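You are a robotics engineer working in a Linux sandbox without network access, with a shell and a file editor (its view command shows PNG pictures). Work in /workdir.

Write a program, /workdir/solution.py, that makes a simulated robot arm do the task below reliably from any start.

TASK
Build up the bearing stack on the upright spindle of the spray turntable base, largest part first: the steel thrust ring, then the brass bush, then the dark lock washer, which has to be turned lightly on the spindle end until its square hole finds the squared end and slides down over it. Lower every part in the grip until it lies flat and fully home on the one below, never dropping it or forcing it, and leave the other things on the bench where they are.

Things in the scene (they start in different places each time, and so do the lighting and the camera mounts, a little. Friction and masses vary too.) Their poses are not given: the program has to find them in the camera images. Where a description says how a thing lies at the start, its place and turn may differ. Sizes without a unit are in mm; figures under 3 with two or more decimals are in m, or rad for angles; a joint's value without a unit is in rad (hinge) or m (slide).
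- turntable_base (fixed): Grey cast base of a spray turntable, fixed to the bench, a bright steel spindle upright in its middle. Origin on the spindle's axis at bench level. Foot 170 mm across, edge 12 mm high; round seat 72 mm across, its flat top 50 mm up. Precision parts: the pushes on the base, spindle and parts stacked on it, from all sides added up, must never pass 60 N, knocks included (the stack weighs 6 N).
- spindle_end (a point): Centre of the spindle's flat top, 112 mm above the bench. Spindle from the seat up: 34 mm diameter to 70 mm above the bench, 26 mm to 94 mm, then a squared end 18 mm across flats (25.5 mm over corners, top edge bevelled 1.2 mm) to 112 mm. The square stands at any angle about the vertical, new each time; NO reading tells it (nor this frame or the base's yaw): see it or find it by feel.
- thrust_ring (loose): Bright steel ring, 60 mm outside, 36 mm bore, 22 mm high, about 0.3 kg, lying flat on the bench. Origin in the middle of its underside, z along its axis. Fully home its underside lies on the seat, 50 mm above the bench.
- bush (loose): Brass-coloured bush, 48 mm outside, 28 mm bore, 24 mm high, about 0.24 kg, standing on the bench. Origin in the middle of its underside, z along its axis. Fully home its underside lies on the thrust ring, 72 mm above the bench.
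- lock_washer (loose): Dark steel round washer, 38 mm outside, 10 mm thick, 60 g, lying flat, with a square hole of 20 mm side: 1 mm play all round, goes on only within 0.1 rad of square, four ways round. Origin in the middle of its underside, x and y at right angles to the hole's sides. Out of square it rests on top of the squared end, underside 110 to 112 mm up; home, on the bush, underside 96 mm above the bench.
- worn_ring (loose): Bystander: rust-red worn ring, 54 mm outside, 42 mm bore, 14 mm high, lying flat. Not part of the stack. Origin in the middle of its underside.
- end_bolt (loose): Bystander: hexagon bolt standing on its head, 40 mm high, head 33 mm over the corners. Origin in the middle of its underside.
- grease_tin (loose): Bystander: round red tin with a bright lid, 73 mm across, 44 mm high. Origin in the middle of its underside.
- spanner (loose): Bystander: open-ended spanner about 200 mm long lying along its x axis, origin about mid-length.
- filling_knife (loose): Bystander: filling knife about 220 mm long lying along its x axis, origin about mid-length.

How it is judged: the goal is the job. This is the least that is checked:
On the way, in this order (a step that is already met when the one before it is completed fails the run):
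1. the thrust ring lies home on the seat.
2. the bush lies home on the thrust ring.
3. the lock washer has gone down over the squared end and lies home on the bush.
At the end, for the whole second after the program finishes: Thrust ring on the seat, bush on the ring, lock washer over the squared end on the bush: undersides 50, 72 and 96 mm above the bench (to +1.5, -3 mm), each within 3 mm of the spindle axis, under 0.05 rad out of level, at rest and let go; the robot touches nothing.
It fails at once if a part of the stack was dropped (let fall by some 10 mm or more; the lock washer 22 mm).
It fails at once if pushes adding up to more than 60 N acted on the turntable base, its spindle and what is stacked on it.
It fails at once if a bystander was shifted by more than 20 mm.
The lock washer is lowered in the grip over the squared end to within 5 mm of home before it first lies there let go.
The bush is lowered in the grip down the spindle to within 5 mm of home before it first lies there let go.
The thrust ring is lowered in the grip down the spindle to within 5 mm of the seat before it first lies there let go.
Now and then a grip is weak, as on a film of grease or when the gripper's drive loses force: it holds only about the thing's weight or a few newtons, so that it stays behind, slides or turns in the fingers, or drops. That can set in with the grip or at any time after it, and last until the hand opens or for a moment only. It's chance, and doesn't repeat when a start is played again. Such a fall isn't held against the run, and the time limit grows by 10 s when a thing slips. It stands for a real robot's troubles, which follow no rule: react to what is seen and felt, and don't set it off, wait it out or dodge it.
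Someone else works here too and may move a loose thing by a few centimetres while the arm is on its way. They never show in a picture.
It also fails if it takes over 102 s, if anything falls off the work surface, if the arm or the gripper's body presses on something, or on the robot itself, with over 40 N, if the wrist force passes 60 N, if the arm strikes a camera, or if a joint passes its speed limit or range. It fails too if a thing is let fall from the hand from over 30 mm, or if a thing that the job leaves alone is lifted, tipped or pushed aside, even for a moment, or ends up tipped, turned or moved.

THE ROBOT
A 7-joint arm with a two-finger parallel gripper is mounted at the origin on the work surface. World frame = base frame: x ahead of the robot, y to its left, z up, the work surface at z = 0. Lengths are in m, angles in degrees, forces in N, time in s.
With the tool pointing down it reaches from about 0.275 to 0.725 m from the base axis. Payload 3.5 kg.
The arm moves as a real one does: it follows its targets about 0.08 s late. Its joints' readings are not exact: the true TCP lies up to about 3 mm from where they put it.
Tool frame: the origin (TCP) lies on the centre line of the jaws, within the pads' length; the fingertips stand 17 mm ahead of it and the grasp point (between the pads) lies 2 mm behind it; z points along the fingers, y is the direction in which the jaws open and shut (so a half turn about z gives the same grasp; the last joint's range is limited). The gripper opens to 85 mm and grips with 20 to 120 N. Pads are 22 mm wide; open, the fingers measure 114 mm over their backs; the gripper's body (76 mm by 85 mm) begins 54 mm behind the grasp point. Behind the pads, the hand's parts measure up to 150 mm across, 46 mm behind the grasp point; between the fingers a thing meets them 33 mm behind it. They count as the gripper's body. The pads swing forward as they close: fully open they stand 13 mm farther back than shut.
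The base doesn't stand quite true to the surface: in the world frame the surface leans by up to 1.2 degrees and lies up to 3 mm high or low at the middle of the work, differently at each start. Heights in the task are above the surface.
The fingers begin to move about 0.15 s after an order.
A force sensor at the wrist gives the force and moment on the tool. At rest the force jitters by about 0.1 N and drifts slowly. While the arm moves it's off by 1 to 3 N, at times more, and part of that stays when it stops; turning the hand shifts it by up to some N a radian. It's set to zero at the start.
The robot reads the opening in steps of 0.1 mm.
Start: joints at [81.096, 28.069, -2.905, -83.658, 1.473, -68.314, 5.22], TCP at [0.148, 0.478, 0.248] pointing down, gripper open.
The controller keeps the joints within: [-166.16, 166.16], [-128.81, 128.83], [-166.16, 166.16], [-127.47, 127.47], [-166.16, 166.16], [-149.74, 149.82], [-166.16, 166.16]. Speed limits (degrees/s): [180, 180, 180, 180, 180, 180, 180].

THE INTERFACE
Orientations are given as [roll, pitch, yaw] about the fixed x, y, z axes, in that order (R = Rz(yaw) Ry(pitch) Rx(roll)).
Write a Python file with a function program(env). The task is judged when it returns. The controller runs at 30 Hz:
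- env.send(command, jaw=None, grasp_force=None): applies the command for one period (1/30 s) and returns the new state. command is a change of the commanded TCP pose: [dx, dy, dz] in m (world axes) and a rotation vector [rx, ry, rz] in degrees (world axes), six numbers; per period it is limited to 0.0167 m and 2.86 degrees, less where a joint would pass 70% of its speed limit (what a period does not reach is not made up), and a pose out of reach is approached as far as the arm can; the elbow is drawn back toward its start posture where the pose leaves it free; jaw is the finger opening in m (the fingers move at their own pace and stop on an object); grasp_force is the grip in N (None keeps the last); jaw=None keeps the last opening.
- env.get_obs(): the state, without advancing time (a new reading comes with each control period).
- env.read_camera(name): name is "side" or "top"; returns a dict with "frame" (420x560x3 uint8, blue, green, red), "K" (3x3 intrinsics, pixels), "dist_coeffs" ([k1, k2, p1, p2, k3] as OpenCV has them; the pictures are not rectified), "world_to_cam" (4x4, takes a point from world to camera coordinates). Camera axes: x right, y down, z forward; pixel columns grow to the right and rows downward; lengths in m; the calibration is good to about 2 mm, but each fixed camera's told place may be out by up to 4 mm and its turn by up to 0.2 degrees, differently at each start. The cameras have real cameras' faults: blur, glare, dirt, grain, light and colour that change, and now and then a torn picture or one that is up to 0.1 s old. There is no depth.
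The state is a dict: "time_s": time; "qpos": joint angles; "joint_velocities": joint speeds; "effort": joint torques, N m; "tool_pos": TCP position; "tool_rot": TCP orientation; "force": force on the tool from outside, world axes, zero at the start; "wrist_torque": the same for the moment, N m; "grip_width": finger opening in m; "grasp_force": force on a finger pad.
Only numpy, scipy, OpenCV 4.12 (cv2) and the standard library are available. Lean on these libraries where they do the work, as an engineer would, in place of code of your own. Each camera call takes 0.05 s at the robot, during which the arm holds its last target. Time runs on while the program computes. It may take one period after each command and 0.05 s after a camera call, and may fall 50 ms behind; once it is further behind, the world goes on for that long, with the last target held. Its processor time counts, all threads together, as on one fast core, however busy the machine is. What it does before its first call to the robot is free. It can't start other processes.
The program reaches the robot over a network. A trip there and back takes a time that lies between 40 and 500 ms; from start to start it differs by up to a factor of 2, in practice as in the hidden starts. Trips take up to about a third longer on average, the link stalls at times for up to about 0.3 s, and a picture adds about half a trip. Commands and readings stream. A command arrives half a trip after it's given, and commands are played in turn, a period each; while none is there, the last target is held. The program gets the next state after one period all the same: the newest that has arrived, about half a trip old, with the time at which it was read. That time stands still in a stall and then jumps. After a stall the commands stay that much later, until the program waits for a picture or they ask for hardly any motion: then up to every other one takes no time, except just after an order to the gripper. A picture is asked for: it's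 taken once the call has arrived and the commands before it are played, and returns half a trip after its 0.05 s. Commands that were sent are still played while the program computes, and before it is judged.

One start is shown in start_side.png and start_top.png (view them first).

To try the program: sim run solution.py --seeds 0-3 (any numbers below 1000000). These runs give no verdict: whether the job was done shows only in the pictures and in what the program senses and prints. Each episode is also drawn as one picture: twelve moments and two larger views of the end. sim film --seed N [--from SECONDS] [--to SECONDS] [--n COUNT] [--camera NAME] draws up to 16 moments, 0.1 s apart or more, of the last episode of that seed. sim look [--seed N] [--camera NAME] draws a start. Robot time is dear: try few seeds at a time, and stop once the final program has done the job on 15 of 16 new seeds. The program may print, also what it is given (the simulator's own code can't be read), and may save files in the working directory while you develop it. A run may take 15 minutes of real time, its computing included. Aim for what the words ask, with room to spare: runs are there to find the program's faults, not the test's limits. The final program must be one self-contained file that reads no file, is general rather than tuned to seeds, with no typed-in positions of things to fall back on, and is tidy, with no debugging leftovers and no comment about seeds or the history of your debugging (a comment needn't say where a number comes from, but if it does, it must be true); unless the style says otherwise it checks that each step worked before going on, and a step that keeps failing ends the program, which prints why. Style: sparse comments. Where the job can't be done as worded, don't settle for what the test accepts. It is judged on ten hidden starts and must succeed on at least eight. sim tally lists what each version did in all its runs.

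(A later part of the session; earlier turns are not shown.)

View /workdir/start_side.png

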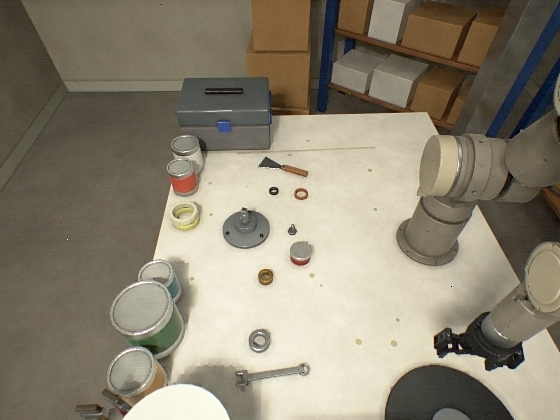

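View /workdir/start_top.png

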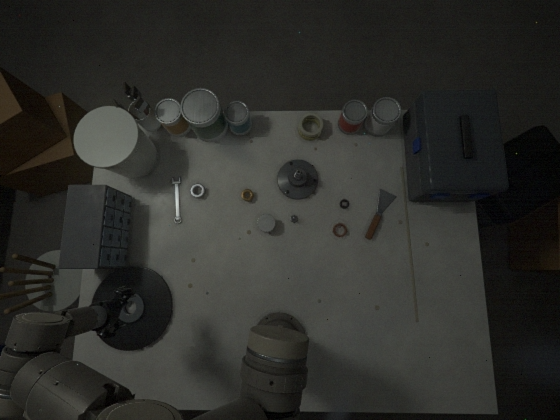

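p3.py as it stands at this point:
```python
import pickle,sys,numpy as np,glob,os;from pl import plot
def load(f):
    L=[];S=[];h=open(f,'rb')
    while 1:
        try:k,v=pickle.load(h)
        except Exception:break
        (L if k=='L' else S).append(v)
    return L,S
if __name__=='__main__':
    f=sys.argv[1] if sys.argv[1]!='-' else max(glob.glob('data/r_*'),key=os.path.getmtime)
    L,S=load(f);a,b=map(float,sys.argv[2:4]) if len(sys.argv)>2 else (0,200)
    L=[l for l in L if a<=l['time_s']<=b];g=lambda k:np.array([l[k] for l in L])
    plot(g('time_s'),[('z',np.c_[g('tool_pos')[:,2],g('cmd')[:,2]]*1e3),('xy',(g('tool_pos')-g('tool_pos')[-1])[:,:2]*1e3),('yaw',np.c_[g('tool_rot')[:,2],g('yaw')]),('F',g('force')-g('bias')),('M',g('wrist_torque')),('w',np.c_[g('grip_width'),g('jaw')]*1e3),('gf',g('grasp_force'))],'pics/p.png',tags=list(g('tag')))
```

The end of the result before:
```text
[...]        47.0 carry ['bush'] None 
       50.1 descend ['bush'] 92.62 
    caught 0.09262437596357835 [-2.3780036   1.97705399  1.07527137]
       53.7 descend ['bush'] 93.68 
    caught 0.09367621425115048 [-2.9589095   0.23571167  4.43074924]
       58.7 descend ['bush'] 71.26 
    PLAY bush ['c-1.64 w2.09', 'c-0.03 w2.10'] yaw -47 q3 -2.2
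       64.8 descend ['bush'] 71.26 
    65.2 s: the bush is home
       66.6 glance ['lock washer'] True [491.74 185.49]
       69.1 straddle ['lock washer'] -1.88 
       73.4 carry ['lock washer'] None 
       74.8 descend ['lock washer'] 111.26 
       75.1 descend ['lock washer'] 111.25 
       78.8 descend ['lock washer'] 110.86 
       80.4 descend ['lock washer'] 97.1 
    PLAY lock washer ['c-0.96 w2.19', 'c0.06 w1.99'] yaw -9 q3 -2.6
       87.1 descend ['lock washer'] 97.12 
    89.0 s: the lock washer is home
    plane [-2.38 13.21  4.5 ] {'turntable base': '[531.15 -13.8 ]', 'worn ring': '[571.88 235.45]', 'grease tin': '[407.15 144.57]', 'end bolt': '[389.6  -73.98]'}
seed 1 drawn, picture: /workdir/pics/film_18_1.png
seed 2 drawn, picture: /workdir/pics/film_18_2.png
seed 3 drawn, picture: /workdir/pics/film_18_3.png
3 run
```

```bash
cd /workdir; cat > p4.py <<'E'
from p3 import *
np.set_printoptions(precision=2,suppress=True,linewidth=200)
for f in sys.argv[1:]:
    L,S=load(f);print(f)
    for i in range(1,len(L)):
        a,b=L[i-1]['grasp_force']>10,L[i]['grasp_force']>10
        if a!=b and L[i]['grip_width']>.03:
            l=L[i if b else i-1];y=np.radians(l['tool_rot'][2]);R=np.array([[np.cos(y),np.sin(y)],[-np.sin(y),np.cos(y)]])
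            print('%.1f'%l['time_s'],'grip' if b else 'rel ',l['tag'],l['tool_pos']*1e3,l['tool_rot'],'err tool',R@(l['tool_pos']-l['cmd'])[:2]*1e3,'w %.1f'%(l['grip_width']*1e3),l['force']-l['bias'],l['wrist_torque'])
E
python3 p4.py data/r_18798_708[42].pkl; python3 p3.py data/r_18798_7082.pkl 41 46
```

View /workdir/pics/p.png

```text
data/r_18798_7082.pkl
21.9 grip close_on [ 415.38 -208.4    15.66] [-179.92   -0.12  -46.72] err tool [0.69 0.33] w 60.1 [ 2.84  4.39 22.04] [ 0.72 -0.55 -0.01]
22.3 rel  pick [ 415.25 -208.16   15.23] [-179.96   -0.06  -46.65] err tool [0.43 0.4 ] w 59.7 [ 0.34 -1.13  2.35] [-0.09 -0.15 -0.02]
24.1 grip close_on [ 415.36 -208.84   15.67] [179.86  -0.01  43.36] err tool [ 0.01 -1.01] w 57.8 [-1.24  0.12  0.25] [ 0.05  0.27 -0.01]
36.0 rel  stack [531.32 -14.34  68.84] [179.94  -0.03  43.35] err tool [ 0.25 -0.38] w 57.8 [-1.51  1.58 10.94] [ 0.14  0.32 -0.01]
42.4 grip close_on [ 637.89 -323.76   21.87] [179.96   0.02  43.13] err tool [ 0.04 -0.11] w 47.4 [-1.43  2.5   5.58] [0.23 0.29 0.  ]
42.8 rel  pick [ 637.98 -323.79   21.83] [179.96  -0.02  43.12] err tool [ 0.08 -0.2 ] w 47.4 [-0.95  1.81  9.39] [0.23 0.3  0.  ]
44.6 grip close_on [ 637.52 -322.5    20.2 ] [-180.      0.16  -46.87] err tool [-1.06  0.63] w 47.1 [-1.59  2.67  4.82] [0.32 0.26 0.01]
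65.0 rel  stack [531.15 -12.22  92.01] [-179.92   -0.08  -46.91] err tool [0.39 0.93] w 47.1 [-1.07  0.97 10.03] [ 0.22  0.19 -0.  ]
69.7 grip close_on [491.82 185.94  15.75] [-179.99   -0.01  -19.32] err tool [-0.08  0.45] w 36.9 [-1.53  0.93 15.39] [ 0.3   0.2  -0.01]
69.9 rel  pick [491.99 186.02  16.3 ] [-179.96   -0.03  -19.33] err tool [0.06 0.58] w 37.0 [0.35 0.74 2.03] [ 0.01 -0.   -0.02]
71.8 grip close_on [492.26 185.38  16.55] [179.94   0.03  70.65] err tool [ 0.07 -0.52] w 36.8 [-1.41  0.   11.04] [-0.2   0.39  0.  ]
87.3 rel  stack [530.53 -13.24 112.4 ] [-180.     -0.05   -8.81] err tool [0.36 0.46] w 36.7 [-1.69  0.87  8.95] [0.33 0.27 0.02]
data/r_18798_7084.pkl
21.2 grip pick [ 386.65 -176.12    6.85] [179.99   0.01 -49.56] err tool [ 0.   -0.09] w 82.0 [-2.62  5.53 21.55] [ 0.39  1.06 -0.22]
21.3 rel  pick [ 386.67 -176.18    6.82] [179.98  -0.01 -49.6 ] err tool [ 0.05 -0.12] w 82.0 [-2.92  7.64 24.56] [ 0.72  1.21 -0.28]
21.8 grip close_on [ 387.56 -176.33   22.67] [-179.93   -0.12  -49.48] err tool [0.75 0.46] w 59.4 [-0.83  1.16  7.02] [ 0.01  0.14 -0.02]
22.2 rel  pick [ 387.58 -176.4    22.63] [-179.97   -0.12  -49.41] err tool [0.82 0.43] w 59.4 [-1.61  3.39 11.67] [ 0.47  0.08 -0.03]
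24.1 grip close_on [ 387.24 -176.64   22.46] [179.89  -0.02  40.5 ] err tool [ 0.01 -0.78] w 59.0 [-0.75  0.01  5.57] [0.13 0.22 0.01]
38.1 rel  stack [567.19 -75.84  69.08] [179.94  -0.02  40.52] err tool [ 0.17 -0.37] w 58.9 [-1.58  1.52 10.06] [ 0.24  0.37 -0.02]
45.7 grip close_on [536.77 347.21  22.81] [179.92  -0.1   77.88] err tool [ 0.89 -0.52] w 47.6 [-1.01 -1.28  2.88] [-0.13  0.23  0.01]
48.6 rel  set_aside [536.88 334.65  22.73] [179.91  -0.05  77.87] err tool [ 0.37 -0.74] w 47.6 [-1.17 -0.88  9.75] [-0.12  0.43  0.  ]
50.4 grip close_on [535.18 335.5   22.12] [179.98   0.09 -12.05] err tool [-1.09  0.85] w 46.4 [-4.06  2.18 25.13] [ 0.59  0.54 -0.06]
73.9 rel  stack [566.25 -74.39  94.24] [179.99  -0.07 -12.12] err tool [0.24 0.18] w 46.3 [-1.07  0.78  8.35] [0.16 0.26 0.  ]
79.6 grip close_on [ 526.88 -379.39   15.84] [179.97   0.07 -10.72] err tool [-0.69  0.02] w 36.9 [ 0.13  2.09 15.76] [ 0.01 -0.07  0.  ]
80.0 rel  pick [ 527.28 -379.19   16.53] [179.99   0.03 -10.69] err tool [-0.33  0.3 ] w 36.7 [0.02 0.27 2.22] [ 0.01 -0.   -0.01]
81.9 grip close_on [ 527.72 -378.49   16.47] [-180.      0.08 -100.71] err tool [-1.07 -0.02] w 36.7 [0.05 1.97 2.12] [-0.02 -0.02 -0.04]
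95.7 rel  stack [568.16 -73.97 111.17] [-179.96   -0.02  -68.48] err tool [-0.17  0.27] w 36.7 [-2.64  0.24  7.21] [ 0.2   0.43 -0.02]
```

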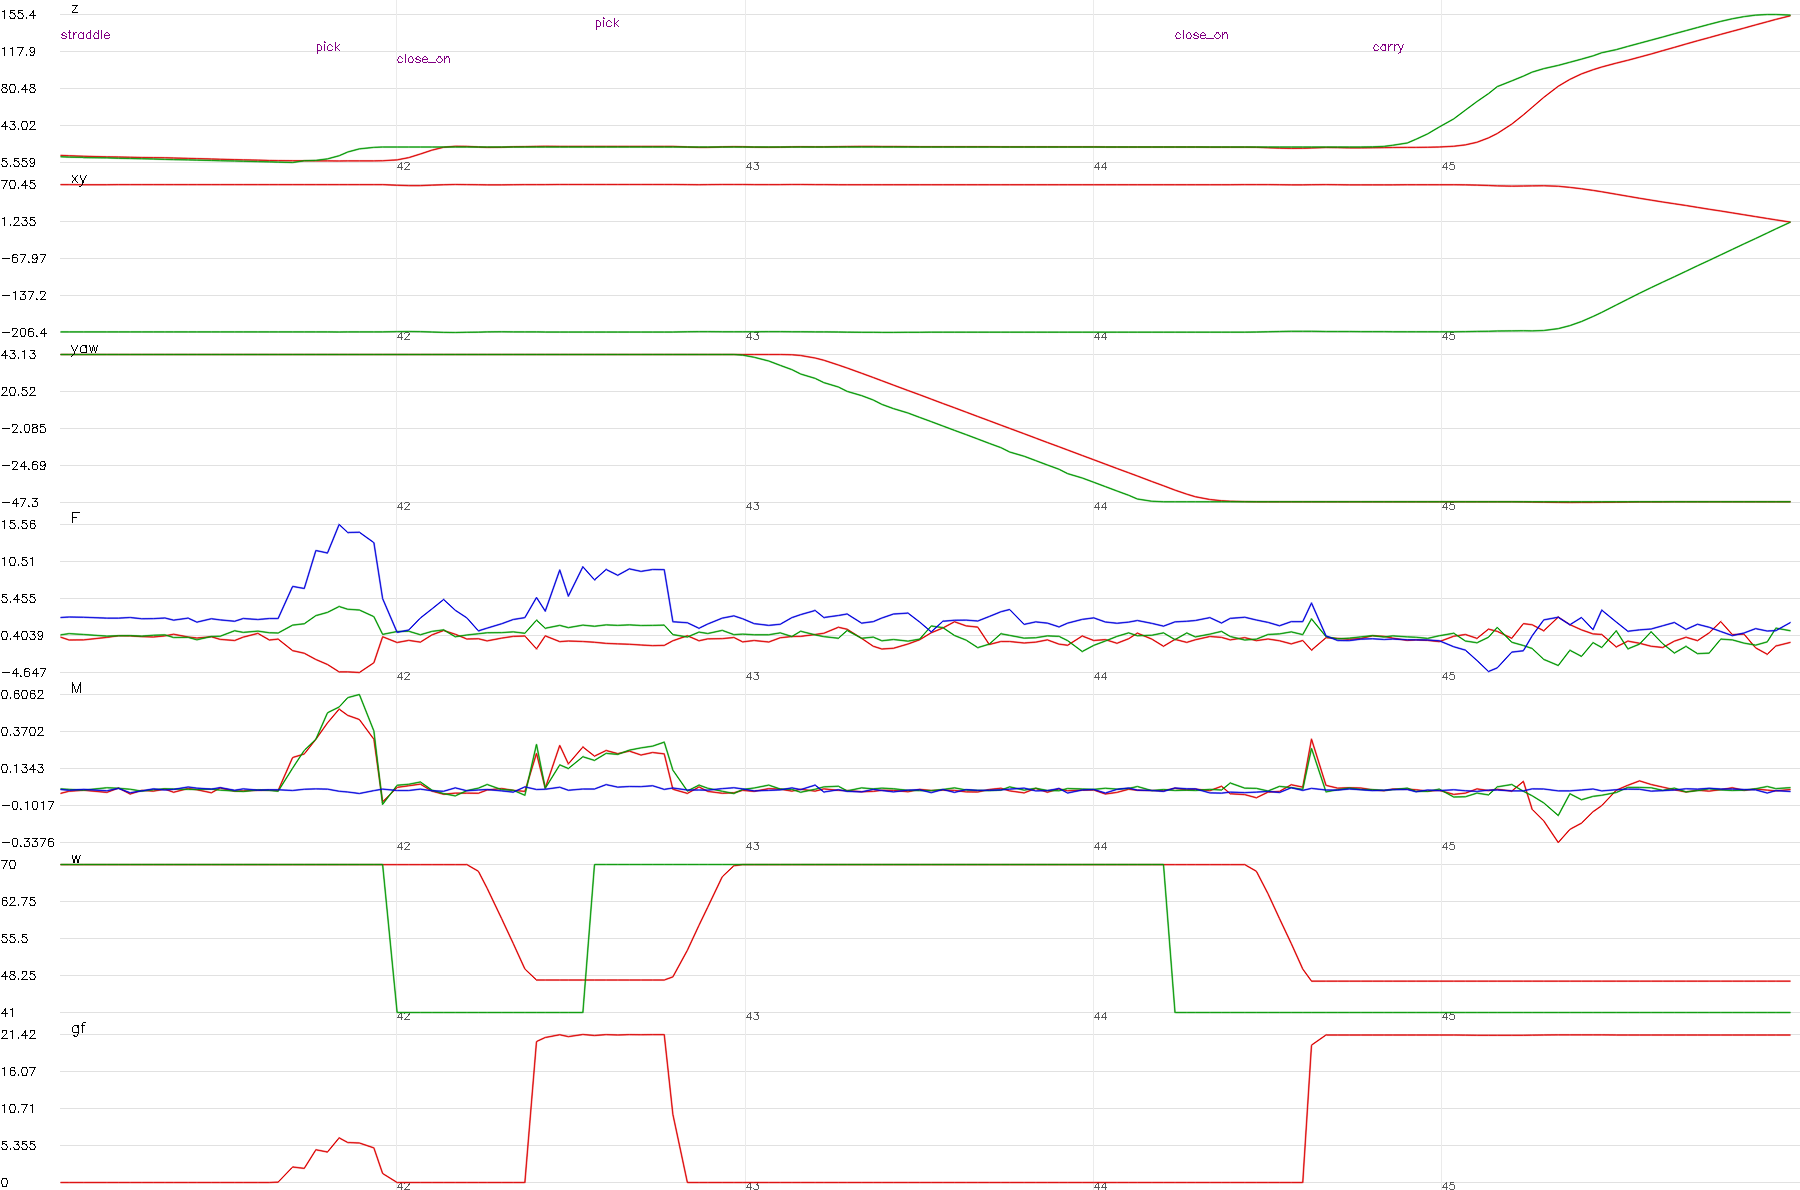

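```bash
cd /workdir; sed -i "s/('xy',(g('tool_pos')-g('tool_pos')\[-1\])\[:,:2\]\*1e3)/('xy',np.clip((np.c_[g('tool_pos')[:,:2],g('cmd')[:,:2]]-np.r_[g('cmd')[-1,:2],g('cmd')[-1,:2]])*1e3,-4,4))/" p3.py; python3 p3.py data/r_18798_7084.pkl 52 66.5; cp pics/p.png pics/p1.png; python3 p3.py data/r_18798_7080.pkl 69.5 77.6
```

View /workdir/pics/p1.png

View /workdir/pics/p.png

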